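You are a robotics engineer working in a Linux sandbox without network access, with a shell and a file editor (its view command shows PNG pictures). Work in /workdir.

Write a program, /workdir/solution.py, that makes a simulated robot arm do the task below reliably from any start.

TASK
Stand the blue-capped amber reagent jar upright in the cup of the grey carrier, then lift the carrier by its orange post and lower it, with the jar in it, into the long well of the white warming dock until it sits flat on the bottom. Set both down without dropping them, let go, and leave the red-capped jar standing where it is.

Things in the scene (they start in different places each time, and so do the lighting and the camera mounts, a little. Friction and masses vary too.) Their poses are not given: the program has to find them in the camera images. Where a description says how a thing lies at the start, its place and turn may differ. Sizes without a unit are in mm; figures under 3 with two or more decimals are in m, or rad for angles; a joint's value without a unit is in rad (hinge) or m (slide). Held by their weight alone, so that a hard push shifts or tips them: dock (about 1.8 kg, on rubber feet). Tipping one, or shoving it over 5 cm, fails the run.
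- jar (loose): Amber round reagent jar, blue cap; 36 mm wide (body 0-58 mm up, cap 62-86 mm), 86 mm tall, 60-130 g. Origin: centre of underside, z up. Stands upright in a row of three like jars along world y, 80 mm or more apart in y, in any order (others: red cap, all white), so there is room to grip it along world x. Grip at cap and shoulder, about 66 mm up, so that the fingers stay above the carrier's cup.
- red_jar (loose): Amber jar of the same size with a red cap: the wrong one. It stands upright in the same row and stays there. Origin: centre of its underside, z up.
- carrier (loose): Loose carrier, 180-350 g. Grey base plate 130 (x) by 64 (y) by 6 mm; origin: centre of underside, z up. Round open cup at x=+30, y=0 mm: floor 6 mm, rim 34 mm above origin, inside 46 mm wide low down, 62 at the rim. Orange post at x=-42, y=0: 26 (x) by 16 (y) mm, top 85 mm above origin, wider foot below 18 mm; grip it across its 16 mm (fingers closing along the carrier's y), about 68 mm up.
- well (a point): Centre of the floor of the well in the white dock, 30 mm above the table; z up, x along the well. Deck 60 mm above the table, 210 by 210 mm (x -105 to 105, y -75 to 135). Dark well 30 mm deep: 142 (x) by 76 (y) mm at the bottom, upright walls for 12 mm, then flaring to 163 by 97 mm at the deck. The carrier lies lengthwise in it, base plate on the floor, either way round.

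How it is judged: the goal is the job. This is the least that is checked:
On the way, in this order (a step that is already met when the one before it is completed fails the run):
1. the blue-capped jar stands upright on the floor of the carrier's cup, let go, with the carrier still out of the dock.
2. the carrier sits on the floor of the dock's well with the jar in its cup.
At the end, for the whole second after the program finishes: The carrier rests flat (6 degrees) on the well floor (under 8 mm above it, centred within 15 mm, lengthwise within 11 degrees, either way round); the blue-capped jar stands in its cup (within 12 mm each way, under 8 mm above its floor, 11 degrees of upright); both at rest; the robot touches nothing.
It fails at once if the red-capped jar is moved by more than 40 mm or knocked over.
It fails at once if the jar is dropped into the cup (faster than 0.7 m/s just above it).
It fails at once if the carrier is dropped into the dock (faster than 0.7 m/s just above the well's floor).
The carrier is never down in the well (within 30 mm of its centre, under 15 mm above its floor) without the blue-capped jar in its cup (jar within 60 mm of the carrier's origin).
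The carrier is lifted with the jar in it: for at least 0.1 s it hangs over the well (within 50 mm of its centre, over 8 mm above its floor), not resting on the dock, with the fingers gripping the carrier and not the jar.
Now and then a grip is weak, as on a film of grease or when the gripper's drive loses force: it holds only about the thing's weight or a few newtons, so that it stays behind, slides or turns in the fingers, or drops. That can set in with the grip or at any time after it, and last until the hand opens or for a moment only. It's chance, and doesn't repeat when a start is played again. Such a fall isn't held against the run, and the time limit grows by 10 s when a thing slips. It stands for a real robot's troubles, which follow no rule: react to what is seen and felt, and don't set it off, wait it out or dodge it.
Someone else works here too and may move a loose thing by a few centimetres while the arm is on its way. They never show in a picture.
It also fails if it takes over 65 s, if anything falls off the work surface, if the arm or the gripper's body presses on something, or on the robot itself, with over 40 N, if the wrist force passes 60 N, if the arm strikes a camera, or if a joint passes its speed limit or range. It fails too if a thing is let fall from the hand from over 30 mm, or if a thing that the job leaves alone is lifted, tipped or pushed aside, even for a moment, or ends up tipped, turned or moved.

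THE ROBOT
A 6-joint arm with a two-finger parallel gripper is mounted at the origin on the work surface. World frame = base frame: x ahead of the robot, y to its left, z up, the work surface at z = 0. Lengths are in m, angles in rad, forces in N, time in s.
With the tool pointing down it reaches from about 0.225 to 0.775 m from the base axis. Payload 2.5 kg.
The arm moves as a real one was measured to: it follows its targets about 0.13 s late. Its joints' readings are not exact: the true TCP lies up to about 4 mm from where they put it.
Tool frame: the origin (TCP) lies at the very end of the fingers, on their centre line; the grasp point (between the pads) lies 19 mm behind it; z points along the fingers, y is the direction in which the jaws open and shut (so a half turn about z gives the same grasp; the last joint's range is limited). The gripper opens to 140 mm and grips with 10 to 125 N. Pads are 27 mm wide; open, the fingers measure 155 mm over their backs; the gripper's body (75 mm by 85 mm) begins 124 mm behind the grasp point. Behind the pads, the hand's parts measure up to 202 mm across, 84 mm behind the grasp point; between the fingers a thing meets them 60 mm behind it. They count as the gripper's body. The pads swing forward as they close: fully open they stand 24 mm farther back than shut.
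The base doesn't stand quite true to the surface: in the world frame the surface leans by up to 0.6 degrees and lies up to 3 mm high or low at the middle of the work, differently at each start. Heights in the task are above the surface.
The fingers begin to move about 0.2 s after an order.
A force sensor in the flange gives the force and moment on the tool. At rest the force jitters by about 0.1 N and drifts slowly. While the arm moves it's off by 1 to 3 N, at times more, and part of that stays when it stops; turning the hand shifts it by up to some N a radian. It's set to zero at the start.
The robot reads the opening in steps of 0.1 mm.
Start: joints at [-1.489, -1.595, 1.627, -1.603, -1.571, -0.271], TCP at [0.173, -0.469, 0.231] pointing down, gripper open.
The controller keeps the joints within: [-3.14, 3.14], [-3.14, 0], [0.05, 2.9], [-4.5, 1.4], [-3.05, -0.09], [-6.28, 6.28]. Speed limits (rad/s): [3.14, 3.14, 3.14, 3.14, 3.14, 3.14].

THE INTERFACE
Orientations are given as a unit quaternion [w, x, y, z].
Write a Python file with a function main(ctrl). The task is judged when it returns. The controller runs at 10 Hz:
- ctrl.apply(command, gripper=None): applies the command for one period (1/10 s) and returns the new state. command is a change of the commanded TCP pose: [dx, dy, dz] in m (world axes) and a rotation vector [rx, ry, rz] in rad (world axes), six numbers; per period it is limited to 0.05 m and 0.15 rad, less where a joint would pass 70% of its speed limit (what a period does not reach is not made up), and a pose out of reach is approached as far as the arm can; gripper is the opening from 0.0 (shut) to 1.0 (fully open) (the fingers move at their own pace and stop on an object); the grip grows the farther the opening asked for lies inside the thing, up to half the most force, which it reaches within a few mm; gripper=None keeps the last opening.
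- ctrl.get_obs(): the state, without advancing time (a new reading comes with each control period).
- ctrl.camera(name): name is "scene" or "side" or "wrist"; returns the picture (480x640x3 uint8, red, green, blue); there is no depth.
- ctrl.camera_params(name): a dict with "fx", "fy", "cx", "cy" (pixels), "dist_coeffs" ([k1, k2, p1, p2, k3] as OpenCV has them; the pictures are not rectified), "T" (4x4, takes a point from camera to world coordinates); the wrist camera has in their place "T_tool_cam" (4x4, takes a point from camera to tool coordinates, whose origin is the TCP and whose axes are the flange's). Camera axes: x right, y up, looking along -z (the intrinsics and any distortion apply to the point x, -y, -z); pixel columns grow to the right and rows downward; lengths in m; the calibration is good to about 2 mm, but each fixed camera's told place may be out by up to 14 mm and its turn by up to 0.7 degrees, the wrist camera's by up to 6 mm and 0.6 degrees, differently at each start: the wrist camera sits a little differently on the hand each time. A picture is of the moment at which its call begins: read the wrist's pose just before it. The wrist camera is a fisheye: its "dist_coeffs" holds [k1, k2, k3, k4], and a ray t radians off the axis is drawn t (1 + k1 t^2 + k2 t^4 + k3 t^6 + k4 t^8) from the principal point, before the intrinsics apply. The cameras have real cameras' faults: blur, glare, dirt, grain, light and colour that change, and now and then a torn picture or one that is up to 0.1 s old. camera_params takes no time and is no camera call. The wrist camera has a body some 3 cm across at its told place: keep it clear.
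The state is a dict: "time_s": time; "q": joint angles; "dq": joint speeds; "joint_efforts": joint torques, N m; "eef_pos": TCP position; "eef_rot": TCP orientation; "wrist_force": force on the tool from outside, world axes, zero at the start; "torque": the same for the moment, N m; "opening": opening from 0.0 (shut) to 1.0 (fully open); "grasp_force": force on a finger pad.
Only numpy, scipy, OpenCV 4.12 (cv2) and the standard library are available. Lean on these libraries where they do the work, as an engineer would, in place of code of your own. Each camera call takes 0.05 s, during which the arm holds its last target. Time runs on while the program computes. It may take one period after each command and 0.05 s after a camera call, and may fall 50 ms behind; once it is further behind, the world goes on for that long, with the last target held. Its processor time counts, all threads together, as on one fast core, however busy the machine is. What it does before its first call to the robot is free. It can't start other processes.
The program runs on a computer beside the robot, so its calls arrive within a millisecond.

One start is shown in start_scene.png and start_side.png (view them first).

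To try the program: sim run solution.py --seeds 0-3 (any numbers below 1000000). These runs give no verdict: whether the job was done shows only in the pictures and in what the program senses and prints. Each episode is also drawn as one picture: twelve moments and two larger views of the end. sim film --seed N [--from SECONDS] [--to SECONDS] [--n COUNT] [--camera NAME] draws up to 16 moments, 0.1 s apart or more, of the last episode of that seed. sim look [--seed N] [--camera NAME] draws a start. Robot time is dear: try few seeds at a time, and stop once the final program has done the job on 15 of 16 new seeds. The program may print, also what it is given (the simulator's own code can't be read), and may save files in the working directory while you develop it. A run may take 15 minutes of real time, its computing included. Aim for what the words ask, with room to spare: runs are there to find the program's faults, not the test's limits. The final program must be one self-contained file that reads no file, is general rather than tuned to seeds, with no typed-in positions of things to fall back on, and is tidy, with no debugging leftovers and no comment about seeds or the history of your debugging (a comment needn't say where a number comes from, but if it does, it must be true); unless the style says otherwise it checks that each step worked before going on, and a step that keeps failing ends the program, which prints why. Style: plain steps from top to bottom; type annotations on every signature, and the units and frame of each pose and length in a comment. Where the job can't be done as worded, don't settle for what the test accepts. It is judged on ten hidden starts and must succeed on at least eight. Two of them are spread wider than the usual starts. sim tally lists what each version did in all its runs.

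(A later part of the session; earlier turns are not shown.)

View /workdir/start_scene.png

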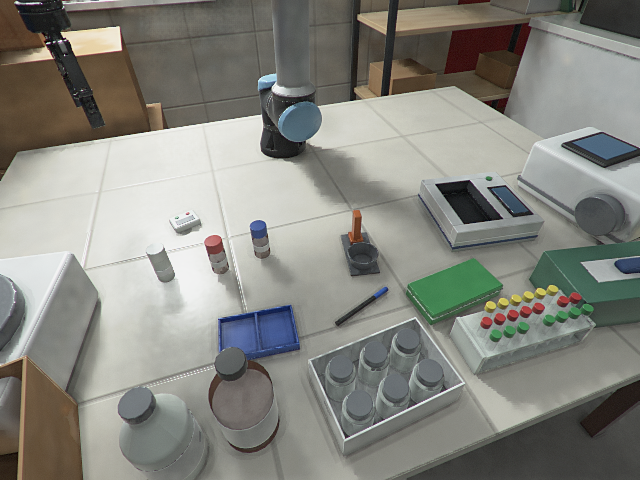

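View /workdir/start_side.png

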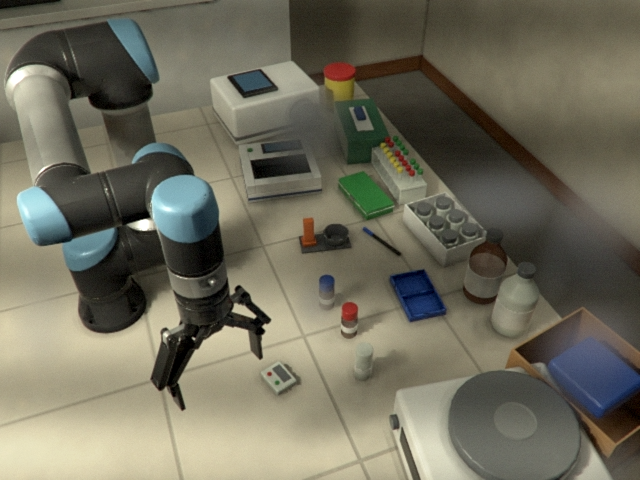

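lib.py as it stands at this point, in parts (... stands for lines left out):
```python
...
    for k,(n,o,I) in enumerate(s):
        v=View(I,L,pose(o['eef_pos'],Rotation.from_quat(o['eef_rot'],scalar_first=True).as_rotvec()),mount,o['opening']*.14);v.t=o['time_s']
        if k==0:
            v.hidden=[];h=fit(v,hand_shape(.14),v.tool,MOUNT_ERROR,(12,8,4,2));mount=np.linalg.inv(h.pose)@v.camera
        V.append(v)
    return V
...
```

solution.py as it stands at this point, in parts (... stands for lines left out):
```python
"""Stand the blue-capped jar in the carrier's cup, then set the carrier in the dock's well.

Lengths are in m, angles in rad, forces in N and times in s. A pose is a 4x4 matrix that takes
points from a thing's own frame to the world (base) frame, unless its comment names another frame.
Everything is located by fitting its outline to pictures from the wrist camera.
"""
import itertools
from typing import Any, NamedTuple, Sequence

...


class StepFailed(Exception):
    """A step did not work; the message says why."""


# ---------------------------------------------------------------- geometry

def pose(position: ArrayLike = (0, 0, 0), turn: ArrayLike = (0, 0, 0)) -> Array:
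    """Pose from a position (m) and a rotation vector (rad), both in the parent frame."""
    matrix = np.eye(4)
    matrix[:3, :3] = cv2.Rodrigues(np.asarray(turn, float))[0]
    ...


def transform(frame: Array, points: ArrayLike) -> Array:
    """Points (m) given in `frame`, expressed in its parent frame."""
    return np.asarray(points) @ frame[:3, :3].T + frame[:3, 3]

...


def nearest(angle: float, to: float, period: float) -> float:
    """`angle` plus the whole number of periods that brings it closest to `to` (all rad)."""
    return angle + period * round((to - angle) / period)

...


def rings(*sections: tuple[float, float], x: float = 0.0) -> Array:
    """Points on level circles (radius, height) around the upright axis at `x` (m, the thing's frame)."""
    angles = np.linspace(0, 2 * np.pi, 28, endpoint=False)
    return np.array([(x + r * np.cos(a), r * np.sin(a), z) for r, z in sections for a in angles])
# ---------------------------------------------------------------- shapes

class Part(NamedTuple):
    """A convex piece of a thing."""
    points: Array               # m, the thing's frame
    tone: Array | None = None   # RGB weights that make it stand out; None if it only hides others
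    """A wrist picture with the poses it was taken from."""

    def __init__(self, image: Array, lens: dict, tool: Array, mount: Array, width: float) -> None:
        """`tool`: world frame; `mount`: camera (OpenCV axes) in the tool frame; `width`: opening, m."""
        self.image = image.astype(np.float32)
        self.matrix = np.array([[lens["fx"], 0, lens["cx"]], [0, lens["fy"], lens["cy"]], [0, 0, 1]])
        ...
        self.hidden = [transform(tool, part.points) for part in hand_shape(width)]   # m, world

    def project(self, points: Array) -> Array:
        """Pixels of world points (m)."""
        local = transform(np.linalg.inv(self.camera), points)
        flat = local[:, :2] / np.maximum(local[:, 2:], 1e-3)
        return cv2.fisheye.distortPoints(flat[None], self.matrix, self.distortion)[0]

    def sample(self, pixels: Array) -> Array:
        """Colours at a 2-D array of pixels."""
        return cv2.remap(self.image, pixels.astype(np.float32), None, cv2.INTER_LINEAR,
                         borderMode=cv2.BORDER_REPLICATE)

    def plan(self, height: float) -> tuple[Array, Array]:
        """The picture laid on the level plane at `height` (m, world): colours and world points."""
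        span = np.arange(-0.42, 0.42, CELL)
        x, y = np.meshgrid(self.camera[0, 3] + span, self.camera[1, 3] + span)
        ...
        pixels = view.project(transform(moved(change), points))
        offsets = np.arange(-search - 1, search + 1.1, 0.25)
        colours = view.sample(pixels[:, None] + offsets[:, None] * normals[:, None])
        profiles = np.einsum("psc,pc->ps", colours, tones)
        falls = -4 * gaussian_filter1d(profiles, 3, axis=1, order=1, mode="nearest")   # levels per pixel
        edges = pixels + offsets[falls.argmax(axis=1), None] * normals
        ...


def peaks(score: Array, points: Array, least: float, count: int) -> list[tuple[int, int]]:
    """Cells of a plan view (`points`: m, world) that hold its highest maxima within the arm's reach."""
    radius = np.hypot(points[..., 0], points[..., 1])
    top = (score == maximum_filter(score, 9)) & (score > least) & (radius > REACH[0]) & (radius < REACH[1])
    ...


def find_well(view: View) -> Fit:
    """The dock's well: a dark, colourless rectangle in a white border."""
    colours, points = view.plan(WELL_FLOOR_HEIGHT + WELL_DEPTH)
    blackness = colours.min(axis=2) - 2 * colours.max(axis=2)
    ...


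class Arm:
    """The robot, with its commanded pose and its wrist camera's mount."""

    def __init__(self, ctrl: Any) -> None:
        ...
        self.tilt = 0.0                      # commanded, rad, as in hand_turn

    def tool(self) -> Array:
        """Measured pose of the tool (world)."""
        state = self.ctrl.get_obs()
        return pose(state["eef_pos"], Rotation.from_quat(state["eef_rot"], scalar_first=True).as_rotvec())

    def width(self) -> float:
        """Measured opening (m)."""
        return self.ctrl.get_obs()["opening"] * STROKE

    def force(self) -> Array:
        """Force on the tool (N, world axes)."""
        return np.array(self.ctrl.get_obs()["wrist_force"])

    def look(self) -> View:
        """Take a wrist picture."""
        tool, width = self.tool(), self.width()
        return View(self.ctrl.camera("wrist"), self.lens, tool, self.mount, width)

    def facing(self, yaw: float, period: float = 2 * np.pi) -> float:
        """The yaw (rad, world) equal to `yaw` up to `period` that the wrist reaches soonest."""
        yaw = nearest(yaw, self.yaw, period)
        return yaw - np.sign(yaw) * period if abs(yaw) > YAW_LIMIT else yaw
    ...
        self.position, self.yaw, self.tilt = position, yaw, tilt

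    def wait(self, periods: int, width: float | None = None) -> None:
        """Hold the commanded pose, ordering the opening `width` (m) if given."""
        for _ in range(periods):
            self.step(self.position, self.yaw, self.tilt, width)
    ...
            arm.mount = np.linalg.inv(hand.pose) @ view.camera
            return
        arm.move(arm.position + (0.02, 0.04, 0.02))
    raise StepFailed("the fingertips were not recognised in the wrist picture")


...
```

```bash
cd /workdir; cp solution.py v1.py; cat > solution.py <<'E'
"""Stand the blue-capped jar in the carrier's cup, then set the carrier in the dock's well.

Lengths are in m, angles in rad, forces in N and times in s. A pose is a 4x4 matrix that takes
points from a thing's own frame to the world (base) frame, unless its comment names another frame.
The hand frame has its origin at the grasp point, x along the tool's x and z back along the fingers.
Everything is located by fitting its outline to pictures from the wrist camera.
"""
import itertools
from dataclasses import dataclass
from functools import partial
from typing import Any, Callable, NamedTuple, Sequence

import cv2
import numpy as np
from numpy.typing import ArrayLike
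from scipy.ndimage import gaussian_filter1d, maximum_filter
from scipy.optimize import least_squares
from scipy.spatial.transform import Rotation

Array = np.ndarray


class StepFailed(Exception):
    """A step did not work; the message says why."""


# ---------------------------------------------------------------- geometry

UP = np.array([0.0, 0.0, 1.0])


def pose(position: ArrayLike = (0, 0, 0), turn: ArrayLike = (0, 0, 0)) -> Array:
    """Pose from a position (m) and a rotation vector (rad), both in the parent frame."""
    matrix = np.eye(4)
    matrix[:3, :3] = cv2.Rodrigues(np.asarray(turn, float))[0]
    matrix[:3, 3] = position
    return matrix


def transform(frame: Array, points: ArrayLike) -> Array:
    """Points (m) given in `frame`, expressed in its parent frame."""
    return np.asarray(points) @ frame[:3, :3].T + frame[:3, 3]


def pitched(frame: Array, angle: float, about: Array) -> Array:
    """`frame` turned nose down by `angle` (rad) around the point `about` (m, in `frame`)."""
    return frame @ pose(about, (0, angle, 0)) @ pose(-about)


def heading(frame: Array, axis: int = 0) -> float:
    """Direction of one of a frame's axes about the parent's z axis (rad)."""
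    return float(np.arctan2(frame[1, axis], frame[0, axis]))


def slope(frame: Array) -> float:
    """Angle by which a frame's x axis rises above the parent's level plane (rad)."""
    return float(np.arcsin(frame[2, 0]))


def apart(one: Array, other: Array) -> float:
    """Level distance (m) between two poses in the same frame."""
    return float(np.linalg.norm(one[:2, 3] - other[:2, 3]))


def over(frame: Array, point: ArrayLike, height: float) -> Array:
    """The world point at `height` (m, world) above `point` (m, in `frame`)."""
    return np.r_[transform(frame, point)[:2], height]


def nearest(angle: float, to: float, period: float) -> float:
    """`angle` plus the whole number of periods that brings it closest to `to` (all rad)."""
    return angle + period * round((to - angle) / period)


def box(x: Sequence[float], y: Sequence[float], z: Sequence[float]) -> Array:
    """Every combination of the given coordinates, such as a box's corners (m, the thing's frame)."""
    return np.array(list(itertools.product(x, y, z)), float)


def rings(*sections: tuple[float, float], x: float = 0.0) -> Array:
    """Points on level circles (radius, height) around the upright axis at `x` (m, the thing's frame)."""
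    angles = np.linspace(0, 2 * np.pi, 28, endpoint=False)
    return np.array([(x + r * np.cos(a), r * np.sin(a), z) for r, z in sections for a in angles])


# ---------------------------------------------------------------- shapes

class Part(NamedTuple):
    """A convex piece of a thing."""
    points: Array               # m, the thing's frame
    tone: Array | None = None   # RGB weights that make it stand out; None if it only hides others


Shape = list[Part]              # in order from the camera: a part hides those that follow it

DARK = np.array([-1.0, -1.0, -1.0]) / 3
BLUE = np.array([-0.5, -0.5, 1.0])
ORANGE = np.array([1.0, 0.0, -1.0])

# Jar frame, m.
JAR_WIDTH = 0.036
JAR_GRIP = np.array([0.0, 0.0, 0.066])
FALLEN_JAR_GRIP = np.array([0.0, 0.0, 0.052])
CAP_MIDDLE = np.array([0.0, 0.0, 0.074])
JAR_BULK = rings((0.019, 0.0), (0.019, 0.086))
CAP = [Part(rings((0.0175, 0.062), (0.0175, 0.086)), BLUE)]
WHOLE_JAR = CAP + [Part(rings((0.018, 0.036), (0.018, 0.062)), DARK),
                   Part(rings((0.018, 0.016), (0.018, 0.036))),
                   Part(rings((0.018, 0.0), (0.018, 0.016)), DARK)]

# Carrier frame, m.
POST_WIDTH = 0.016
POST_GRIP = np.array([-0.042, 0.0, 0.068])
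CUP_FLOOR = np.array([0.030, 0.0, 0.006])
CUP_DEPTH = 0.028
TOE = np.array([0.065, 0.0, 0.0])   # the plate's lower edge at the cup's end
HANDLE = [Part(box((-0.055, -0.029), (-0.008, 0.008), (0.018, 0.085)), ORANGE),
          Part(box((-0.059, -0.025), (-0.015, 0.015), (0.006, 0.018)), ORANGE)]
PLATE = Part(box((-0.065, 0.065), (-0.032, 0.032), (0.0, 0.006)), DARK)
CARRIER = HANDLE + [Part(rings((0.026, 0.006), (0.0325, 0.034), x=CUP_FLOOR[0]), DARK), PLATE]
LOADED_CARRIER = [Part(rings((0.022, 0.006), (0.022, 0.092), x=CUP_FLOOR[0]))] + CARRIER

# Well frame, m.
WELL_DEPTH = 0.030
WELL_FLOOR_CORNER = np.array([0.071, 0.038])
WELL = [Part(box((-0.0815, 0.0815), (-0.0485, 0.0485), (WELL_DEPTH,)), DARK)]
DECK_MIDDLE = np.array([0.0, 0.030])
DECK_SIZE = 0.210
WELL_FLOOR_HEIGHT = 0.030   # m above the table

# Tool frame, m.
STROKE = 0.140              # opening of the fully open fingers
GRASP_DEPTH = 0.019         # how far the grasp point lies behind the TCP
WRIST_DISTANCE = 0.33       # about how far the wrist joints lie behind the grasp point
HAND_IN_TOOL = pose((0, 0, -GRASP_DEPTH), (np.pi, 0, 0))


def gripper_shape(width: float) -> Shape:
    """Body, links and pads (tool frame) of the gripper when it is `width` (m) open."""
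    link, pivot = 0.100, 0.0055   # m: length and sideways offset of the links on which the pads swing
    tip = np.sqrt(link ** 2 - (width / 2 - pivot) ** 2) - link
    parts = [Part(box((-0.10, 0.02), (-0.06, 0.06), (-0.16, -0.145)))]
    for side in (-1, 1):
        face = side * width / 2
        knuckle = box((-0.012, 0.02), (face + side * 0.005, face + side * 0.045), (tip - 0.055,))
        root = box((-0.012, 0.024), (side * 0.012, side * 0.075), (-0.15,))
        pad = box((-0.0135, 0.0135), (face, face + side * 0.0065), (tip, tip - 0.045))
        pad_root = box((-0.0135, 0.0135), (face, face + side * 0.0065), (tip - 0.04, tip - 0.065))
        parts += [Part(np.vstack([knuckle, root])), Part(pad_root), Part(pad, DARK)]
    return parts


# ---------------------------------------------------------------- seeing

# How far a fit is expected to move a pose: along x, y, z (m) and about them (rad), in the thing's
# own frame. Zero holds that coordinate fixed.
SLIDING = (0.02, 0.02, 0.002, 0, 0, 0)
TURNING = (0.02, 0.02, 0.002, 0, 0, 0.2)
LYING = (0.002, 0.02, 0.02, 0.2, 0, 0)
LEANING = (0.02, 0.02, 0.003, 0.1, 0.1, 0.2)
SINKING = (0.002, 0.001, 0.02, 0, 0, 0)
SWINGING = (0.008, 0.001, 0.008, 0, 0.1, 0)
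MOUNT_ERROR = (0.005, 0.005, 0.005, 0, 0, 0.006)

GOOD_FIT = 0.62             # share of an outline that must lie on edges in the picture
REACH = (0.225, 0.80)       # m from the base axis
CELL = 0.003                # m per pixel of a plan view


class Fit(NamedTuple):
    """Where an outline came to lie, and how well."""
    pose: Array             # world frame
    match: float            # share of the visible outline that lies on edges, 0 to 1
    quality: float          # the same, marked down if much of the thing is out of sight


NO_FIT = Fit(np.eye(4), 0.0, 0.0)


class View:
    """A wrist picture with the poses (world) it was taken from."""

    def __init__(self, image: Array, lens: dict, tool: Array, mount: Array, width: float) -> None:
        """`tool`: world frame; `mount`: camera (OpenCV axes) in the tool frame; `width`: opening, m."""
        self.image = image.astype(np.float32)
        self.matrix = np.array([[lens["fx"], 0, lens["cx"]], [0, lens["fy"], lens["cy"]], [0, 0, 1]])
        self.distortion = np.asarray(lens["dist_coeffs"], float)
        self.tool = tool
        self.hand = tool @ HAND_IN_TOOL
        self.camera = tool @ mount
        self.screens = [transform(tool, part.points) for part in gripper_shape(width)]   # m, world

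    def project(self, points: Array) -> Array:
        """Pixels of world points (m)."""
        local = transform(np.linalg.inv(self.camera), points)
        flat = local[:, :2] / np.maximum(local[:, 2:], 1e-3)
        return cv2.fisheye.distortPoints(flat[None], self.matrix, self.distortion)[0]

    def sample(self, pixels: Array) -> Array:
        """Colours at a 2-D array of pixels."""
        return cv2.remap(self.image, pixels.astype(np.float32), None, cv2.INTER_LINEAR,
                         borderMode=cv2.BORDER_REPLICATE)

    def plan(self, height: float) -> tuple[Array, Array]:
        """The picture laid on the level plane at `height` (m, world): colours and world points."""
        half_span = 1.2 * (self.camera[2, 3] - height)
        x, y = np.meshgrid(*[np.arange(max(middle - half_span, least), min(middle + half_span, 0.9), CELL)
                             for middle, least in zip(self.camera[:2, 3], (0.0, -0.9))])
        points = np.dstack([x, y, np.full_like(x, height)])
        return self.sample(self.project(points.reshape(-1, 3)).reshape(*x.shape, 2)), points


Finder = Callable[[View], Fit]


def outline(view: View, shape: Shape, at: Array) -> tuple[Array, Array, Array, float]:
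    """Visible outline of a shape at the pose `at` (world).

    Returns its points (m, the thing's frame), their outward normals in the picture, their tones,
    and the share of the outline that neither the gripper nor the picture's border cuts off.
    """
    solids = [transform(at, part.points) for part in shape] + view.screens
    drawn = [view.project(solid).astype(np.float32) for solid in solids]
    corners = [cv2.convexHull(pixels, returnPoints=False)[:, 0] for pixels in drawn]
    hulls = [pixels[order] for pixels, order in zip(drawn, corners)]
    rows = []
    for index, part in enumerate(shape):
        if part.tone is None:
            continue
        sides = np.roll(hulls[index], -1, axis=0) - hulls[index]
        lengths = np.linalg.norm(sides, axis=1)
        along = np.r_[0, np.cumsum(lengths)]
        stations = np.arange(0, along[-1], max(2.5, along[-1] / 150))
        share, side = np.modf(np.interp(stations, along, np.arange(len(along))))
        side = side.astype(int) % len(sides)
        ends = part.points[corners[index]]
        points = ends[side] + share[:, None] * (np.roll(ends, -1, axis=0) - ends)[side]
        normals = sides[side, ::-1] * (1, -1) / lengths[side, None]
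        pixels = view.project(transform(at, points))
        clear = np.array([[cv2.pointPolygonTest(hull, pixel, True) < -2 for pixel in pixels.tolist()]
                          for hull in hulls])
        covers = [rank for rank, other in enumerate(shape)
                  if rank < index or (rank > index and other.tone is part.tone)]
        in_picture = np.all((pixels > 3) & (pixels < np.array(view.image.shape[1::-1]) - 4), axis=1)
        in_sight = in_picture & clear[len(shape):].all(axis=0)
        tones = np.tile(part.tone, (len(points), 1))
        rows.append(np.c_[points, normals, tones, in_sight][clear[covers].all(axis=0)])
    whole = np.vstack(rows)
    seen = whole[whole[:, 8] > 0]
    return seen[:, :3], seen[:, 3:5], seen[:, 5:8], len(seen) / max(len(whole), 1)


def fit(view: View, shape: Shape, guess: Array, freedom: Sequence[float],
        searches: Sequence[int] = (8, 4, 2)) -> Fit:
    """Move the pose `guess` (world) until the outline lies on edges, sought `searches` pixels around it."""
    axes = np.diag(freedom)[:, np.flatnonzero(freedom)]
    change = np.zeros(axes.shape[1])

    def moved(by: Array) -> Array:
        return guess @ pose(*(axes @ by).reshape(2, 3))

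    def misses(by: Array) -> Array:
        return np.sum((view.project(transform(moved(by), points)) - edges) * normals, axis=1)[sharp]

    def costs(by: Array) -> Array:
        """Misses, levelled off so that stray edges count little, and the pull back to the guess."""
        miss = misses(by)
        return np.r_[miss / np.hypot(1, 3 * miss / search) * 8 / np.sqrt(len(points)), by]

    for search in searches:
        points, normals, tones, in_sight = outline(view, shape, moved(change))
        if len(points) < 8:
            return NO_FIT
        pixels = view.project(transform(moved(change), points))
        offsets = np.arange(-search - 1, search + 1.1, 0.25)
        colours = view.sample(pixels[:, None] + offsets[:, None] * normals[:, None])
        profiles = np.einsum("psc,pc->ps", colours, tones)
        falls = -4 * gaussian_filter1d(profiles, 3, axis=1, order=1, mode="nearest")   # levels per pixel
        edges = pixels + offsets[falls.argmax(axis=1), None] * normals
        sharp = falls.max(axis=1) > 6
        change = least_squares(costs, change, max_nfev=12).x
    match = float(np.sum(np.abs(misses(change)) < 1.2) / len(points))
    return Fit(moved(change), match, match * min(1.0, in_sight / 0.8))


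def best(fits: Sequence[Fit]) -> Fit:
    """The fit of highest quality."""
    return max(fits, key=lambda found: found.quality, default=NO_FIT)


def peaks(score: Array, points: Array, least: float, count: int) -> list[tuple[int, int]]:
    """Cells of a plan view (`points`: m, world) that hold its highest maxima within the arm's reach."""
    radius = np.hypot(points[..., 0], points[..., 1])
    top = (score == maximum_filter(score, 9)) & (score > least) & (radius > REACH[0]) & (radius < REACH[1])
    return sorted(zip(*np.nonzero(top)), key=lambda cell: -score[cell])[:count]


def patches(tone: Array, points: Array, count: int) -> list[Array]:
    """Middles (m, world) of the patches some 3 cm across that stand out most in a plan view."""
    score = cv2.GaussianBlur(tone, None, 0.009 / CELL) - cv2.GaussianBlur(tone, None, 0.022 / CELL)
    return [points[cell] for cell in peaks(score, points, 8, count)]


def blue_patches(view: View, height: float) -> list[Array]:
    """Places (m, world) at `height` (m, world) where the blue cap may be."""
    colours, points = view.plan(height)
    return patches(colours @ BLUE.astype(np.float32), points, 8)


def orange_patches(view: View, floor: float) -> list[Array]:
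    """Places (m, world) at the height `floor` (m, world) above which the orange post may stand."""
    half_way = 0.045   # m up the post
    colours, points = view.plan(floor + half_way)
    red, green, blue = cv2.split(colours)
    return patches(np.minimum(red - green, 2 * (green - blue)).clip(0), points - UP * half_way, 3)


def likely_headings(view: View, centre: Array, offset: Array, dark: Array, light: Array) -> list[Array]:
    """Swing a thing around `centre` (m, world) and return the two poses that suit the picture best.

    `offset` is its pose in the swinging frame; `dark` and `light` are points (m, the thing's frame)
    that should look so.
    """
    guesses = [pose(centre, UP * yaw) @ offset for yaw in np.radians(np.arange(0, 360, 8))]
    on, beside = (view.sample(np.array([view.project(transform(guess, probes)) for guess in guesses])) @ DARK
                  for probes in (dark, light))
    contrast = on.mean(axis=1) - 0.7 * beside.mean(axis=1)
    tops = np.flatnonzero(contrast == maximum_filter(contrast, 5, mode="wrap"))
    return [guesses[index] for index in tops[np.argsort(-contrast[tops])][:2]]


def find_jar(view: View) -> Fit:
    """The blue-capped jar, standing on the table."""
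    return best([fit(view, CAP, pose(patch - CAP_MIDDLE), SLIDING, (5, 3, 2))
                 for patch in blue_patches(view, CAP_MIDDLE[2])])


def find_fallen_jar(view: View) -> Fit:
    """The blue-capped jar, lying on the table: a blue patch with an amber body beside it."""
    on_its_side = pose(turn=(0, np.pi / 2, 0)) @ pose(-CAP_MIDDLE)
    amber = box((0,), (-0.009, 0.009), (0.005, 0.010, 0.044, 0.052))   # m, jar frame
    return best([fit(view, WHOLE_JAR, guess, LYING, (6, 3, 2))
                 for patch in blue_patches(view, JAR_WIDTH / 2)
                 for guess in likely_headings(view, patch, on_its_side, amber, amber * (1, 3, 1))])


def find_jar_in_cup(view: View, carrier: Array) -> Fit:
    """The blue-capped jar, if it stands upright in the cup of the carrier (world pose)."""
    cup = carrier @ pose(CUP_FLOOR)
    jar = fit(view, CAP, cup, SLIDING, (10, 5, 2))
    return jar if apart(jar.pose, cup) < 0.010 else NO_FIT


def find_carrier(view: View, shape: Shape = CARRIER) -> Fit:
    """The carrier, standing on the table: an orange patch with a dark plate beside it."""
    post_at_centre = pose((-POST_GRIP[0], 0, 0))
    plate = box(np.linspace(-0.02, 0.06, 9), (-0.024, 0.024), (0.006,))   # m, carrier frame
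    return best([fit(view, shape, guess, TURNING, (10, 6, 3, 2))
                 for patch in orange_patches(view, 0.0)
                 for guess in likely_headings(view, patch, post_at_centre, plate, plate * (1, 1.8, 0))])


def on_dock(point: Array, well: Array) -> bool:
    """Whether a world point (m) lies over the dock whose well has the given world pose."""
    return bool(np.all(np.abs(transform(np.linalg.inv(well), point)[:2] - DECK_MIDDLE) < DECK_SIZE / 2))


def find_carrier_on_dock(view: View, well: Array) -> Fit:
    """The loaded carrier in or across the well (world pose), where only its post and the cap stand out."""
    fits = []
    for floor in well[2, 3] + np.array([0.0, 0.5, 1.0]) * WELL_DEPTH:
        caps = blue_patches(view, floor + CUP_FLOOR[2] + CAP_MIDDLE[2])
        for post, cap in itertools.product(orange_patches(view, floor), caps):
            x, y, _ = cap - post
            if on_dock(post, well) and abs(np.hypot(x, y) - (CUP_FLOOR - POST_GRIP)[0]) < 0.02:
                guess = pose(post, UP * np.arctan2(y, x)) @ pose((-POST_GRIP[0], 0, 0))
                handle = fit(view, HANDLE, guess, LEANING)
                jar = find_jar_in_cup(view, handle.pose)
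                fits.append(handle._replace(quality=np.sqrt(handle.quality * jar.quality)))
    return best(fits)


def find_well(view: View) -> Fit:
    """The dock's well: a dark, colourless rectangle in a white border."""
    colours, points = view.plan(WELL_FLOOR_HEIGHT + WELL_DEPTH)
    blackness = colours.min(axis=2) - 2 * colours.max(axis=2)
    x, y = np.meshgrid(*[np.arange(-40, 41) * CELL] * 2)
    half_length, half_width = WELL[0].points.max(axis=0)[:2]
    yaws = np.radians(np.arange(-90, 90, 6))
    scores = []
    for yaw in yaws:
        beyond_rim = np.maximum(np.abs(x * np.cos(yaw) + y * np.sin(yaw)) - half_length,
                                np.abs(y * np.cos(yaw) - x * np.sin(yaw)) - half_width)
        wall, deck = np.abs(beyond_rim + 0.008) < 0.007, np.abs(beyond_rim - 0.008) < 0.007
        scores.append(cv2.filter2D(blackness, -1, wall / wall.sum() - deck / deck.sum()))
    turn = yaws[np.argmax(scores, axis=0)]
    return best([fit(view, WELL, pose(points[cell] - UP * WELL_DEPTH, UP * turn[cell]), TURNING)
                 for cell in peaks(np.max(scores, axis=0), points, 20, 3)])


# ---------------------------------------------------------------- moving

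PERIOD = 0.1                # s
FREE_SPEED = 0.40           # m/s, peak, with an empty hand
CARRY_SPEED = 0.28          # m/s, peak, with something in the hand
LIFT_SPEED = 0.18           # m/s, peak, when raising or lowering it
NEAR_SPEED = 0.016          # m/s, where a contact is possible
TOUCH_SPEED = 0.008         # m/s, where a contact is expected
TURN_SPEED = 1.3            # rad/s, peak
FINGER_SPEED = 0.25         # m/s of opening
TOUCH_FORCE = 5.0           # N upward that counts as contact
BUMP_FORCE = 25.0           # N that stops a free move
FIRM_GRIP = 40.0            # N on a pad; a sound grip gives about 60
ANY_GRIP = 0.05             # N on a pad
YAW_LIMIT = 4.8             # rad, world; keeps the last joint within its range


def tool_pose(position: Array, yaw: float, tilt: float) -> Array:
    """World pose of the tool with its grasp point at `position` (m, world).

    Its x axis heads toward `yaw`, and the fingers are swung that way by `tilt` from straight down (rad).
    """
    return pose(position, UP * yaw) @ pose(turn=(0, -tilt, 0)) @ np.linalg.inv(HAND_IN_TOOL)


def command(start: Array, end: Array) -> Array:
    """Shift (m) and rotation vector (rad), in world axes, from one world pose to another."""
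    return np.r_[end[:3, 3] - start[:3, 3], Rotation.from_matrix(end[:3, :3] @ start[:3, :3].T).as_rotvec()]


class Arm:
    """The robot, with its commanded pose and its wrist camera's mount."""

    def __init__(self, ctrl: Any) -> None:
        self.ctrl = ctrl
        self.lens = ctrl.camera_params("wrist")
        self.mount = self.lens["T_tool_cam"] @ np.diag([1.0, -1.0, -1.0, 1.0])   # camera, tool frame
        self.position = self.hand()[:3, 3]   # commanded grasp point, m, world
        self.yaw = heading(self.hand())      # commanded, rad, as in tool_pose
        self.tilt = 0.0                      # commanded, rad, as in tool_pose
        self.gripped_at = self.hand()        # world pose of the hand at its last grip

    def tool(self) -> Array:
        """Measured pose of the tool (world)."""
        state = self.ctrl.get_obs()
        return pose(state["eef_pos"], Rotation.from_quat(state["eef_rot"], scalar_first=True).as_rotvec())

    def hand(self) -> Array:
        """Measured pose of the hand frame (world)."""
        return self.tool() @ HAND_IN_TOOL

    def width(self) -> float:
        """Measured opening (m)."""
        return self.ctrl.get_obs()["opening"] * STROKE

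    def force(self) -> Array:
        """Force on the tool (N, world axes)."""
        return np.array(self.ctrl.get_obs()["wrist_force"])

    def pad_force(self) -> float:
        """Force on a finger pad (N)."""
        return self.ctrl.get_obs()["grasp_force"]

    def holds(self, width: float) -> bool:
        """Whether the fingers have stopped on something `width` (m) wide."""
        return abs(self.width() - width) < 0.006

    def look(self) -> View:
        """Take a wrist picture."""
        tool, width = self.tool(), self.width()
        return View(self.ctrl.camera("wrist"), self.lens, tool, self.mount, width)

    def facing(self, yaw: float, period: float = 2 * np.pi) -> float:
        """The yaw (rad, world) equal to `yaw` up to `period` that the wrist reaches soonest."""
        yaw = nearest(yaw, self.yaw, period)
        return yaw - np.sign(yaw) * period if abs(yaw) > YAW_LIMIT and abs(yaw - self.yaw) > 0.3 else yaw

    def step(self, position: Array, yaw: float, tilt: float, width: float | None = None) -> None:
        """Command a grasp point (m, world), an orientation (rad) and an opening (m) for one period."""
        change = command(tool_pose(self.position, self.yaw, self.tilt), tool_pose(position, yaw, tilt))
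        self.ctrl.apply(change, None if width is None else width / STROKE)
        self.position, self.yaw, self.tilt = position, yaw, tilt

    def wait(self, periods: int, width: float | None = None) -> None:
        """Hold the commanded pose, ordering the opening `width` (m) if given."""
        for _ in range(periods):
            self.step(self.position, self.yaw, self.tilt, width)

    def settle(self) -> None:
        """Come to rest, making up whatever the controller's speed limits cut from the last move."""
        for _ in range(5):
            self.wait(4)
            error = command(self.tool(), tool_pose(self.position, self.yaw, self.tilt))
            if np.linalg.norm(error[:3]) < 0.002 and np.linalg.norm(error[3:]) < 0.01:
                return
            self.ctrl.apply(error)
        raise StepFailed("the arm does not reach its target")

    def move(self, position: Array, yaw: float | None = None, tilt: float | None = None,
             width: float | None = None, speed: float = FREE_SPEED, least_grip: float = 0.0,
             settle: bool = True) -> None:
        """Move the grasp point smoothly and straight to `position` (m, world).

        `yaw`, `tilt` (rad) and `width` (m) are kept unless given. The move fails on a bump, or as
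        soon as the pad force falls below `least_grip` (N).
        """
        start = np.r_[self.position, self.yaw, self.tilt]
        way = np.r_[position, self.yaw if yaw is None else yaw, self.tilt if tilt is None else tilt] - start
        travel = np.linalg.norm(way[:3]) / speed
        duration = np.pi / 2 * max(travel, np.sqrt(0.4 * travel), np.linalg.norm(way[3:]) / TURN_SPEED)
        free = self.force()
        for phase in np.linspace(0, np.pi, int(duration / PERIOD) + 2)[1:]:
            target = start + way * (1 - np.cos(phase)) / 2
            self.step(target[:3], target[3], target[4], width)
            if np.linalg.norm(self.force()) > np.linalg.norm(free) + BUMP_FORCE:
                self.step(self.hand()[:3, 3], self.yaw, self.tilt)
                raise StepFailed("the hand bumped into something")
            if self.pad_force() < least_grip:
                raise StepFailed(f"the grip fell to {self.pad_force():.0f} N")
        if settle:
            self.settle()

    def move_to_height(self, height: float, speed: float = FREE_SPEED, least_grip: float = 0.0,
                       settle: bool = True) -> None:
        """Move the grasp point straight up or down to `height` (m, world); otherwise as `move`."""
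        self.move(np.r_[self.position[:2], height], speed=speed, least_grip=least_grip, settle=settle)

    def lower_until_touch(self, expected: float, beyond: float) -> float:
        """Lower the grasp point until something pushes back, at most `beyond` (m) past `expected`.

        `expected` is a height (m, world). Returns how far above it the hand stopped (m).
        """
        readings = [self.force()[2]]
        while self.position[2] > expected - beyond:
            speed = NEAR_SPEED if self.position[2] > expected + 0.005 else TOUCH_SPEED
            self.step(self.position - UP * speed * PERIOD, self.yaw, self.tilt)
            if self.force()[2] - np.median(readings) > TOUCH_FORCE:
                break
            readings.append(self.force()[2])
        self.step(np.r_[self.position[:2], self.hand()[2, 3]], self.yaw, self.tilt)
        return self.position[2] - expected

    def grip(self, width: float, name: str) -> None:
        """Close the fingers on a thing `width` (m) wide."""
        self.gripped_at = self.hand()
        self.wait(4 + int((self.width() - width) / FINGER_SPEED / PERIOD), width=0.0)
        if not self.holds(width):
            raise StepFailed(f"the fingers stopped at {self.width() * 1000:.0f} mm, not on the {name}")

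    def release(self) -> None:
        """Open the fingers clear of what they hold."""
        clear = float(np.clip(self.width() + 0.028, 0.060, STROKE))   # m
        self.wait(5, width=clear)
        if self.width() < clear - 0.005:
            raise StepFailed("the fingers did not open")


# ---------------------------------------------------------------- steps

# Grasp points (m, world) from which the camera covers the arm's reach.
SURVEY_POSITIONS = np.array([(0.36, -0.02, 0.34), (0.40, 0.25, 0.30), (0.48, 0.0, 0.30),
                             (0.42, -0.28, 0.30), (0.25, -0.25, 0.30), (0.25, 0.25, 0.30)])
# Heights of the grasp point, m, world.
SURVEY_HEIGHT = 0.28
HOVER_HEIGHT = 0.135        # the empty fingers clear the jars and the post
CARRY_HEIGHT = 0.175        # what they hold clears the jars and the post
# Openings, m.
JAR_OPENING = 0.085
POST_OPENING = 0.060
FALLEN_JAR_OPENING = 0.070

HEIGHT_DOUBT = 0.010        # m by which a surface may lie above or below where it is expected
ATTEMPTS = 6


@dataclass
class Scene:
    """Where things were last seen (world poses)."""
    jar: Array
    carrier: Array
    well: Array
    jar_home: Array         # a free place to stand the jar: where it was first seen
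    carrier_home: Array     # a free place to set the carrier down: where it last stood on the table


def sight(arm: Arm, finder: Finder, name: str) -> Array:
    """World pose of a thing seen from where the arm is; a bad picture is taken again."""
    for _ in range(3):
        found = finder(arm.look())
        if found.quality > GOOD_FIT:
            return found.pose
        arm.wait(1)
    raise StepFailed(f"{name} was not seen")


def still_at(view: View, shape: Shape, place: Array) -> bool:
    """Whether what can be seen of a thing is within a few mm of `place` (world pose)."""
    found = fit(view, shape, place, SLIDING, (3, 2))
    return found.match > GOOD_FIT and apart(found.pose, place) < 0.004


def survey(arm: Arm, finders: dict[str, Finder]) -> list[Array]:
    """Look the table over until every named thing is found; returns their world poses."""
    sure = 0.75   # quality at which no second opinion is needed
    found = dict.fromkeys(finders, NO_FIT)
    for count, position in enumerate(SURVEY_POSITIONS):
        arm.move(position, arm.facing(0.0), width=STROKE)
        view = arm.look()
        for name, finder in finders.items():
            if found[name].quality < sure:
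                found[name] = best([found[name], finder(view)])
        missing = [name for name in finders if found[name].quality < (sure if count < 3 else GOOD_FIT)]
        if not missing:
            return [thing.pose for thing in found.values()]
    raise StepFailed(f"could not find {' or '.join(missing)}")


def calibrate_camera(arm: Arm) -> None:
    """Correct the wrist camera's mount from where it sees the fingertips."""
    for _ in range(5):
        view = arm.look()
        view.screens = []
        fingers = fit(view, gripper_shape(arm.width()), view.tool, MOUNT_ERROR, (12, 8, 4, 2))
        if fingers.quality > 0.8:
            arm.mount = np.linalg.inv(fingers.pose) @ view.camera
            return
        arm.move(arm.position + 0.2 * (SURVEY_POSITIONS[0] - arm.position))   # for another background
    raise StepFailed("the fingertips were not recognised in the wrist picture")


def find_things(arm: Arm) -> Scene:
    """Find the jar, the carrier and the well."""
    jar, carrier, well = survey(arm, {"the jar": find_jar, "the carrier": find_carrier, "the well": find_well})
    return Scene(jar, carrier, well, jar_home=jar, carrier_home=carrier)


def pick_jar(arm: Arm, scene: Scene) -> None:
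    """Grip the standing jar at cap and shoulder, and lift it."""
    beside_carrier = apart(scene.jar, scene.carrier) < 0.08
    x, y, _ = scene.jar[:3, 3] - transform(scene.carrier, POST_GRIP)
    free_yaw = np.arctan2(y, x) if beside_carrier else np.pi / 2   # the fingers close across it
    yaw = arm.facing(nearest(free_yaw, heading(scene.carrier), np.pi))
    arm.move(over(scene.jar, JAR_GRIP, HOVER_HEIGHT), yaw, 0.0, JAR_OPENING)
    scene.jar = sight(arm, find_jar, "the jar")
    arm.move(over(scene.jar, JAR_GRIP, HOVER_HEIGHT), settle=False)
    arm.move(transform(scene.jar, JAR_GRIP), speed=CARRY_SPEED)
    if not any(still_at(arm.look(), CAP, scene.jar) for _ in range(2)):
        raise StepFailed("the jar is not between the fingers")
    arm.grip(JAR_WIDTH, "jar")
    arm.move_to_height(CARRY_HEIGHT, LIFT_SPEED, FIRM_GRIP, settle=False)


def jar_reach(arm: Arm) -> float:
    """How far (m) the held jar's underside hangs below the grasp point."""
    for _ in range(3):
        view = arm.look()
        jar = best([fit(view, CAP, view.hand @ pose(-JAR_GRIP - UP * slide), SINKING, (3, 2))
                    for slide in np.arange(0, 0.04, 0.008)])
        if jar.match > GOOD_FIT:
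            return view.hand[2, 3] - jar.pose[2, 3]
    raise StepFailed("the jar was not seen in the hand")


def past_jar(view: View, reach: float) -> View:
    """`view`, told that the held jar screens it down to `reach` (m) below the grasp point."""
    view.screens.append(transform(view.hand, JAR_BULK - UP * reach))
    return view


def bring_jar_over_cup(arm: Arm, scene: Scene) -> None:
    """Carry the jar to just above the cup's rim, following the carrier if it is moved."""
    lookout = (-0.085, 0, 0)   # m, carrier frame: from above here the jar does not hide the carrier
    carry = partial(arm.move, speed=CARRY_SPEED, least_grip=ANY_GRIP)
    for attempt in range(3):
        carry(over(scene.carrier, lookout, arm.position[2]), arm.facing(heading(scene.carrier)))
        reach = jar_reach(arm)
        carrier = sight(arm, lambda view: find_carrier(past_jar(view, reach)), "the carrier")
        seen_twice = attempt > 0 and apart(carrier, scene.carrier) < 0.002
        scene.carrier = scene.carrier_home = carrier
        above_post = CARRY_HEIGHT - JAR_GRIP[2] + reach                                  # m, world
        above_rim = transform(carrier, CUP_FLOOR)[2] + CUP_DEPTH + HEIGHT_DOUBT + reach   # m, world
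        for height in (above_post, above_rim):
            carry(over(carrier, CUP_FLOOR, height), arm.facing(heading(carrier)))
            if not (seen_twice or still_at(past_jar(arm.look(), reach), CARRIER, carrier)):
                break
        else:
            return
        arm.move_to_height(above_post, LIFT_SPEED, ANY_GRIP, settle=False)
    raise StepFailed("the carrier does not stay under the jar")


def set_jar_in_cup(arm: Arm, scene: Scene) -> None:
    """Lower the jar until it stands on the cup's floor, and let go."""
    on_floor = transform(scene.carrier, CUP_FLOOR)[2] + jar_reach(arm)   # grasp point's height, m, world
    if arm.lower_until_touch(on_floor, HEIGHT_DOUBT) > 1.5 * HEIGHT_DOUBT:
        raise StepFailed("the jar stopped above the cup's floor")
    arm.release()
    arm.move_to_height(HOVER_HEIGHT, settle=False)
    scene.jar = scene.carrier @ pose(CUP_FLOOR)


def check_jar_in_cup(arm: Arm, scene: Scene) -> None:
    """From above the post, see where the carrier is and that the jar stands in its cup."""
    arm.move(over(scene.carrier, POST_GRIP, scene.carrier[2, 3] + HOVER_HEIGHT),
             arm.facing(heading(scene.carrier)), 0.0, POST_OPENING)
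    if on_dock(transform(scene.carrier, POST_GRIP), scene.well):
        scene.carrier = sight(arm, partial(find_carrier_on_dock, well=scene.well), "the carrier")
    else:
        scene.carrier = sight(arm, partial(find_carrier, shape=LOADED_CARRIER), "the carrier")
        scene.carrier_home = scene.carrier
    scene.jar = sight(arm, partial(find_jar_in_cup, carrier=scene.carrier), "the jar in the cup")


def pick_carrier(arm: Arm, scene: Scene) -> None:
    """Grip the post, with the camera on the cup's side, and lift the carrier."""
    arm.move(transform(scene.carrier, (POST_GRIP[0], 0, HOVER_HEIGHT)),
             arm.facing(heading(scene.carrier)), slope(scene.carrier), settle=False)
    arm.move(transform(scene.carrier, POST_GRIP), speed=CARRY_SPEED)
    if not any(still_at(arm.look(), HANDLE, scene.carrier) for _ in range(2)):
        raise StepFailed("the post is not between the fingers")
    arm.grip(POST_WIDTH, "post")
    arm.move(np.r_[arm.position[:2], CARRY_HEIGHT], tilt=0.0, speed=LIFT_SPEED, least_grip=FIRM_GRIP,
             settle=False)


def check_load(arm: Arm) -> None:
    """See, by the cap's place in the hand, that the carrier hangs level with the jar in it."""
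    for _ in range(3):
        view = arm.look()
        cup = view.hand @ pose(CUP_FLOOR - POST_GRIP)
        jar = fit(view, CAP, cup, np.maximum(SLIDING, SINKING), (10, 5, 2))
        if jar.quality > GOOD_FIT and apart(jar.pose, cup) < 0.010 and abs(jar.pose - cup)[2, 3] < 0.015:
            return
    raise StepFailed("the carrier or the jar has shifted in the hand")


def bring_carrier_over_well(arm: Arm, scene: Scene) -> None:
    """Carry the carrier to the mouth of the well and line it up by the rim seen around it."""
    def find_rim(view: View) -> Fit:
        view.screens += [transform(view.hand, part.points - POST_GRIP) for part in LOADED_CARRIER]
        rim = fit(view, WELL, seat, TURNING)
        return rim._replace(quality=rim.match)

    yaw = arm.facing(heading(scene.well), np.pi)
    seat = pose(scene.well[:3, 3], UP * yaw)                # world pose of the seated carrier
    mouth = POST_GRIP + UP * (WELL_DEPTH + HEIGHT_DOUBT)    # grasp point, m, in that frame
    arm.move(over(seat, POST_GRIP, CARRY_HEIGHT), yaw, speed=CARRY_SPEED, least_grip=FIRM_GRIP, settle=False)
    check_load(arm)
    arm.move(transform(seat, mouth), speed=LIFT_SPEED, least_grip=ANY_GRIP)
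    scene.carrier = sight(arm, find_rim, "the well's rim")
    scene.well = pose(scene.carrier[:3, 3], UP * nearest(heading(scene.carrier), heading(scene.well), np.pi))
    arm.move(transform(scene.carrier, POST_GRIP + UP * 0.8 * WELL_DEPTH), arm.facing(heading(scene.carrier)),
             speed=LIFT_SPEED / 3, least_grip=ANY_GRIP, settle=False)


def set_carrier_in_well(arm: Arm, scene: Scene) -> None:
    """Lower the carrier until it sits on the well's floor, and let go."""
    if arm.lower_until_touch(transform(scene.carrier, POST_GRIP)[2], 1.5 * HEIGHT_DOUBT) > 0.8 * WELL_DEPTH:
        raise StepFailed("the carrier stopped at the mouth of the well")
    arm.release()
    arm.move_to_height(scene.well[2, 3] + HOVER_HEIGHT)


def is_seated(carrier: Array, well: Array) -> bool:
    """Whether the carrier's whole plate lies over the well's floor (world poses)."""
    corners = transform(np.linalg.inv(well) @ carrier, PLATE.points)   # m, well frame
    return bool(np.all(np.abs(corners[:, :2]) < WELL_FLOOR_CORNER + 0.003))


def check_carrier_in_well(arm: Arm, scene: Scene) -> None:
    """See that the released carrier stands level on the well's floor with the jar in its cup."""
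    carrier = sight(arm, partial(fit, shape=HANDLE, guess=scene.carrier, freedom=TURNING), "the seated carrier")
    if not is_seated(carrier, scene.well):
        raise StepFailed("the carrier is not on the well's floor")
    sight(arm, partial(find_jar_in_cup, carrier=carrier), "the jar in the seated carrier")


# ---------------------------------------------------------------- recovering

def put_jar_back(arm: Arm) -> None:
    """Bring the held jar back over the place where it was gripped."""
    most_slide = 0.040   # m; any farther and it would have left the pads
    place = arm.gripped_at
    if apart(arm.hand(), place) > 0.005:
        arm.move_to_height(CARRY_HEIGHT + most_slide / 2, LIFT_SPEED, settle=False)
        arm.move(np.r_[place[:2, 3], arm.position[2]], arm.facing(heading(place)), slope(place),
                 speed=CARRY_SPEED, settle=False)
    arm.move_to_height(min(arm.position[2], place[2, 3] + most_slide), LIFT_SPEED)
    arm.lower_until_touch(place[2, 3], 0.002)


def put_carrier_back(arm: Arm, home: Array) -> None:
    """Set the held carrier down at `home` (world pose); if it has swung in the fingers, toe first."""
    view = arm.look()
    hanging = best([fit(view, CARRIER, pitched(view.hand @ pose(-POST_GRIP - UP * slide), swing, POST_GRIP),
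                        SWINGING, (6, 3, 2))
                    for swing in np.radians(np.arange(0, 70, 10)) for slide in (0.0, 0.015)])
    if hanging.match < 0.4:
        raise StepFailed("could not see how the carrier hangs in the fingers")
    hand_on_carrier = np.linalg.inv(hanging.pose) @ view.hand   # carrier frame
    swing = -slope(hanging.pose)
    just_above = pose(UP * HEIGHT_DOUBT) @ home
    path = [pitched(just_above, angle, TOE) @ hand_on_carrier for angle in np.linspace(swing, 0, 5)]
    clear = path[0][2, 3] + CARRY_HEIGHT - POST_GRIP[2] - HEIGHT_DOUBT   # m, world
    if apart(view.hand, home @ pose(POST_GRIP)) > 0.02:
        arm.move_to_height(clear, LIFT_SPEED, settle=False)
        arm.move(np.r_[path[0][:2, 3], clear], arm.facing(heading(home)), speed=CARRY_SPEED, settle=False)
    for hand in path:
        arm.move(hand[:3, 3], arm.facing(heading(home)), slope(hand), speed=LIFT_SPEED, settle=False)
    arm.wait(2)
    arm.lower_until_touch(arm.position[2] - HEIGHT_DOUBT, HEIGHT_DOUBT)


def empty_hand(arm: Arm, scene: Scene) -> None:
    """Set down whatever the fingers still hold, open them and draw back."""
    arm.wait(2)
    if arm.holds(JAR_WIDTH) or arm.holds(POST_WIDTH):
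        if np.linalg.norm(arm.position - arm.gripped_at[:3, 3]) < 0.035:
            arm.lower_until_touch(arm.gripped_at[2, 3], 0.002)
        elif arm.holds(JAR_WIDTH):
            put_jar_back(arm)
        else:
            put_carrier_back(arm, scene.carrier_home)
    arm.release()
    arm.move(transform(arm.hand(), UP * 0.06), settle=False)


def look_again(arm: Arm, scene: Scene) -> None:
    """Find the carrier and the jar afresh, however they have come to rest."""
    def any_carrier(view: View) -> Fit:
        on_table = find_carrier(view, LOADED_CARRIER)
        if on_table.quality > GOOD_FIT and not on_dock(transform(on_table.pose, POST_GRIP), scene.well):
            return on_table
        return find_carrier_on_dock(view, scene.well)

    def any_jar(view: View) -> Fit:
        in_cup = find_jar_in_cup(view, scene.carrier)
        return in_cup if in_cup.quality > GOOD_FIT else best([find_jar(view), find_fallen_jar(view)])

    def locate(finder: Finder, name: str) -> Array:
        found = finder(arm.look())
        return found.pose if found.quality > GOOD_FIT else survey(arm, {name: finder})[0]

    stand_back = over(pose(arm.position, UP * arm.yaw), (-0.05, 0, 0), SURVEY_HEIGHT)
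    arm.move_to_height(max(arm.position[2], HOVER_HEIGHT), settle=False)
    arm.move(stand_back, tilt=0.0, width=STROKE)
    scene.carrier = locate(any_carrier, "the carrier")
    scene.jar = locate(any_jar, "the jar")


def stand_jar_up(arm: Arm, scene: Scene) -> None:
    """Grip the fallen jar with the hand leaning over its cap, and swing it upright at its first place."""
    arm.move(over(scene.jar, (0, 0, 0), HOVER_HEIGHT), arm.facing(heading(scene.jar, 2)), 0.0,
             FALLEN_JAR_OPENING)
    jar = sight(arm, find_fallen_jar, "the fallen jar")
    for lean in np.radians([40, 25]):
        wrist = transform(jar, FALLEN_JAR_GRIP + UP * WRIST_DISTANCE * np.sin(lean))   # m, world
        if REACH[0] < np.hypot(*wrist[:2]) < REACH[1]:
            break
    else:
        raise StepFailed("the fallen jar lies where the hand cannot lean over it")
    on_table = 0.020   # m, world: height of the grasp point when the leaning fingertips touch down
    arm.move(over(jar, FALLEN_JAR_GRIP, HOVER_HEIGHT), arm.facing(heading(jar, 2)), -lean, settle=False)
    arm.move_to_height(on_table + HEIGHT_DOUBT, CARRY_SPEED)
    arm.lower_until_touch(on_table, HEIGHT_DOUBT)
    arm.move(arm.position + UP * 0.005, settle=False)   # the pads swing forward as they close
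    arm.grip(JAR_WIDTH, "fallen jar")
    arm.move_to_height(CARRY_HEIGHT, CARRY_SPEED, FIRM_GRIP, settle=False)

    # There is room along world x; the hand leans to the side on which the wrist stays within reach.
    yaw = arm.facing(0.0 if np.hypot(*scene.jar_home[:2, 3]) > np.mean(REACH) else np.pi)
    arm.move(over(scene.jar_home, (0, 0, 0), CARRY_HEIGHT), yaw, np.pi / 2 - lean, speed=CARRY_SPEED,
             least_grip=FIRM_GRIP, settle=False)
    arm.move_to_height(FALLEN_JAR_GRIP[2] + 1.5 * HEIGHT_DOUBT, CARRY_SPEED, FIRM_GRIP)
    arm.lower_until_touch(FALLEN_JAR_GRIP[2], HEIGHT_DOUBT)
    arm.release()
    arm.move(transform(arm.hand(), UP * 0.06), settle=False)
    arm.move_to_height(HOVER_HEIGHT + HEIGHT_DOUBT, settle=False)
    arm.move(arm.position, tilt=0.0, settle=False)
    scene.jar = scene.jar_home


# ---------------------------------------------------------------- the job

def do_job(arm: Arm, scene: Scene) -> None:
    """Do what is left of the job; each step raises StepFailed if it did not work."""
    if scene.jar[2, 2] < 0.5:
        stand_jar_up(arm, scene)
    if apart(scene.jar, scene.carrier @ pose(CUP_FLOOR)) > 0.010:
        pick_jar(arm, scene)
        bring_jar_over_cup(arm, scene)
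        set_jar_in_cup(arm, scene)
    check_jar_in_cup(arm, scene)
    pick_carrier(arm, scene)
    bring_carrier_over_well(arm, scene)
    set_carrier_in_well(arm, scene)
    check_carrier_in_well(arm, scene)


def main(ctrl: Any) -> None:
    """Do the job, picking it up again after a failed step; stop, saying why, if that does not help."""
    arm = Arm(ctrl)
    try:
        calibrate_camera(arm)
        scene = find_things(arm)
        for attempt in range(1, ATTEMPTS + 1):
            try:
                do_job(arm, scene)
                print("Done: the carrier sits in the well with the jar in its cup.")
                return
            except StepFailed as failure:
                print(f"Attempt {attempt} failed at {ctrl.get_obs()['time_s']:.1f} s: {failure}.")
            empty_hand(arm, scene)
            look_again(arm, scene)
        print(f"Stopped: all {ATTEMPTS} attempts failed.")
    except StepFailed as failure:
        print(f"Stopped: {failure}.")
E
sed -i 's/v\.hidden/v.screens/g; s/hand_shape/gripper_shape/; s/mount=np.linalg.inv(h.pose)@v.camera/mount=np.linalg.inv(h.pose)@v.camera;v.cal=h/' lib.py
cat > t5.py <<'E'
from lib import *
for s in range(1,12):
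    V=load(s);c=V[0].cal
    if s==6: V=V[1:]
    o='%d cal %.2f'%(s,c.quality)
    j=find_jar(V[3]);f=fit(V[4],CAP,j.pose,SLIDING,(3,2));o+=' jar %.2f still %.2f %.1f lying %.2f'%(j.quality,f.match,apart(f.pose,j.pose)*1e3,max(find_fallen_jar(V[k]).quality for k in (1,2)))
    for k in (7,9):
        v=V[k];j=best([fit(v,CAP,v.hand@pose(-JAR_GRIP-UP*sl),SINKING,(3,2)) for sl in np.arange(0,.04,.008)]);r=v.hand[2,3]-j.pose[2,3];o+=' reach %.1f %.2f'%(r*1e3,j.match)
    c=find_carrier(past_jar(V[7],.066));o+=' car %.2f'%c.quality
    for k in (8,9):
        f=fit(past_jar(V[k],.066),CARRIER,c.pose,SLIDING,(3,2));o+=' (%.2f %.1f'%(f.match,apart(f.pose,c.pose)*1e3)
        o+=' x%.2f)'%max(fit(V[k],CARRIER,c.pose@pose((d,0,0)),SLIDING,(3,2)).match for d in (-.015,.015))
    c=find_carrier(V[10],LOADED_CARRIER);j=find_jar_in_cup(V[10],c.pose);f=fit(V[11],HANDLE,c.pose,SLIDING,(3,2));o+=' car %.2f %.2f still %.2f %.1f'%(c.quality,j.quality,f.match,apart(f.pose,c.pose)*1e3)
    v=V[14];cup=v.hand@pose(CUP_FLOOR-POST_GRIP);j=fit(v,CAP,cup,np.maximum(SLIDING,SINKING),(10,5,2));o+=' load %.2f %s'%(j.quality,(j.pose-cup)[:3,3]*1e3)
    v=V[-1];w=find_well(V[2]).pose;g=pose(w[:3,3],UP*heading(v.hand));f=fit(v,HANDLE,g,TURNING);d=find_carrier_on_dock(v,w);o+=' seat %.2f %.1f %.1f dock %.2f %s'%(f.quality,apart(f.pose,g)*1e3,np.degrees(heading(np.linalg.inv(g)@f.pose)),d.quality,(d.pose-g)[:3,3]*1e3)
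    print(o)
E
python3 t5.py
```

```text
1 cal 0.98 jar 1.00 still 1.00 0.3 lying 0.60 reach 70.3 1.00 reach 70.7 1.00 car 0.86 (0.95 1.0 x0.50) (0.84 1.0 x0.79) car 0.95 1.00 still 0.84 0.5 load 1.00 [-0.8  0.   0.7] seat 1.00 1.7 1.2 dock 1.00 [-1.5  1.  -0.7]
2 cal 0.83 jar 0.95 still 0.95 0.7 lying 0.57 reach 68.6 1.00 reach 68.2 1.00 car 0.92 (0.83 0.2 x0.49) (0.84 0.8 x0.51) car 0.94 1.00 still 0.85 1.1 load 1.00 [-1.4 -1.  -0.7] seat 0.92 1.9 1.3 dock 1.00 [-2.1 -0.2 -0.6]
3 cal 0.77 jar 0.51 still 0.39 0.7 lying 0.65 reach 72.2 0.88 reach 72.4 0.92 car 0.91 (0.97 1.0 x0.62) (0.92 1.3 x0.56) car 0.94 1.00 still 0.75 1.4 load 0.98 [-1.   1.3 -2.2] seat 0.97 1.6 0.9 dock 0.97 [-1.5  1.  -1.1]
4 cal 0.83 jar 0.88 still 0.91 1.1 lying 0.52 reach 66.7 0.92 reach 67.3 1.00 car 0.93 (1.00 2.2 x0.66) (0.94 2.1 x0.76) car 0.96 1.00 still 0.78 0.5 load 0.98 [-2.   0.5  2.1] seat 1.00 0.3 0.6 dock 1.00 [ 0.3 -0.2 -0.9]
5 cal 0.98 jar 0.56 still 0.38 1.7 lying 0.65 reach 174.0 0.00 reach 114.0 0.00 car 0.86 (0.86 1.6 x0.34) (0.85 1.6 x0.30) car 0.80 0.00 still 0.91 0.7 load 0.02 [-0.2  0.5  0.1] seat 0.00 0.0 0.0 dock 0.00 [-419.2 -223.6  -29.6]
6 cal 0.67 jar 0.91 still 0.90 0.1 lying 0.51 reach 66.2 1.00 reach 65.8 1.00 car 0.94 (0.86 1.6 x0.62) (0.88 1.8 x0.48) car 0.94 1.00 still 0.90 1.0 load 1.00 [-0.8 -0.6  0.5] seat 0.97 0.8 0.4 dock 0.99 [ 1.  -0.5 -1. ]
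7 cal 0.76 jar 0.45 still 0.39 1.2 lying 0.44 reach 70.2 1.00 reach 70.5 1.00 car 0.93 (1.00 0.8 x0.49) (1.00 1.1 x0.51) car 0.84 1.00 still 0.75 0.6 load 1.00 [-0.2  0.5  0.5] seat 0.97 1.3 3.7 dock 0.99 [-0.8  0.5 -0.7]
8 cal 0.97 jar 0.89 still 0.95 0.3 lying 0.53 reach 69.9 1.00 reach 71.3 1.00 car 0.80 (0.93 0.1 x0.51) (0.57 3.9 x0.53) car 0.78 1.00 still 0.85 1.5 load 1.00 [-0.5 -1.5 -1.2] seat 1.00 0.7 0.7 dock 1.00 [-1.2 -0.8  0. ]
9 cal 1.00 jar 0.91 still 0.95 0.7 lying 0.50 reach 66.0 1.00 reach 65.9 0.96 car 0.93 (0.76 1.6 x0.57) (0.83 1.4 x0.48) car 0.94 1.00 still 0.85 1.2 load 1.00 [ 0.1  0.1 -2.3] seat 1.00 1.6 0.8 dock 1.00 [-1.9  0.2 -1.1]
10 cal 0.85 jar 0.95 still 0.93 0.5 lying 0.52 reach 70.5 1.00 reach 70.4 1.00 car 0.98 (1.00 1.2 x0.56) (0.81 1.3 x0.83) car 0.97 1.00 still 0.74 1.8 load 1.00 [0.6 0.2 1.8] seat 1.00 1.6 1.4 dock 1.00 [-1.7  0.9 -0.7]
11 cal 0.97 jar 0.98 still 0.93 0.4 lying 0.58 reach 71.8 1.00 reach 72.3 1.00 car 0.93 (1.00 1.1 x0.56) (0.88 1.5 x0.44) car 0.86 1.00 still 0.69 1.6 load 0.98 [-1.8  0.9 -5.5] seat 0.94 1.2 0.9 dock 1.00 [ 0.   1.3 -1.1]
```

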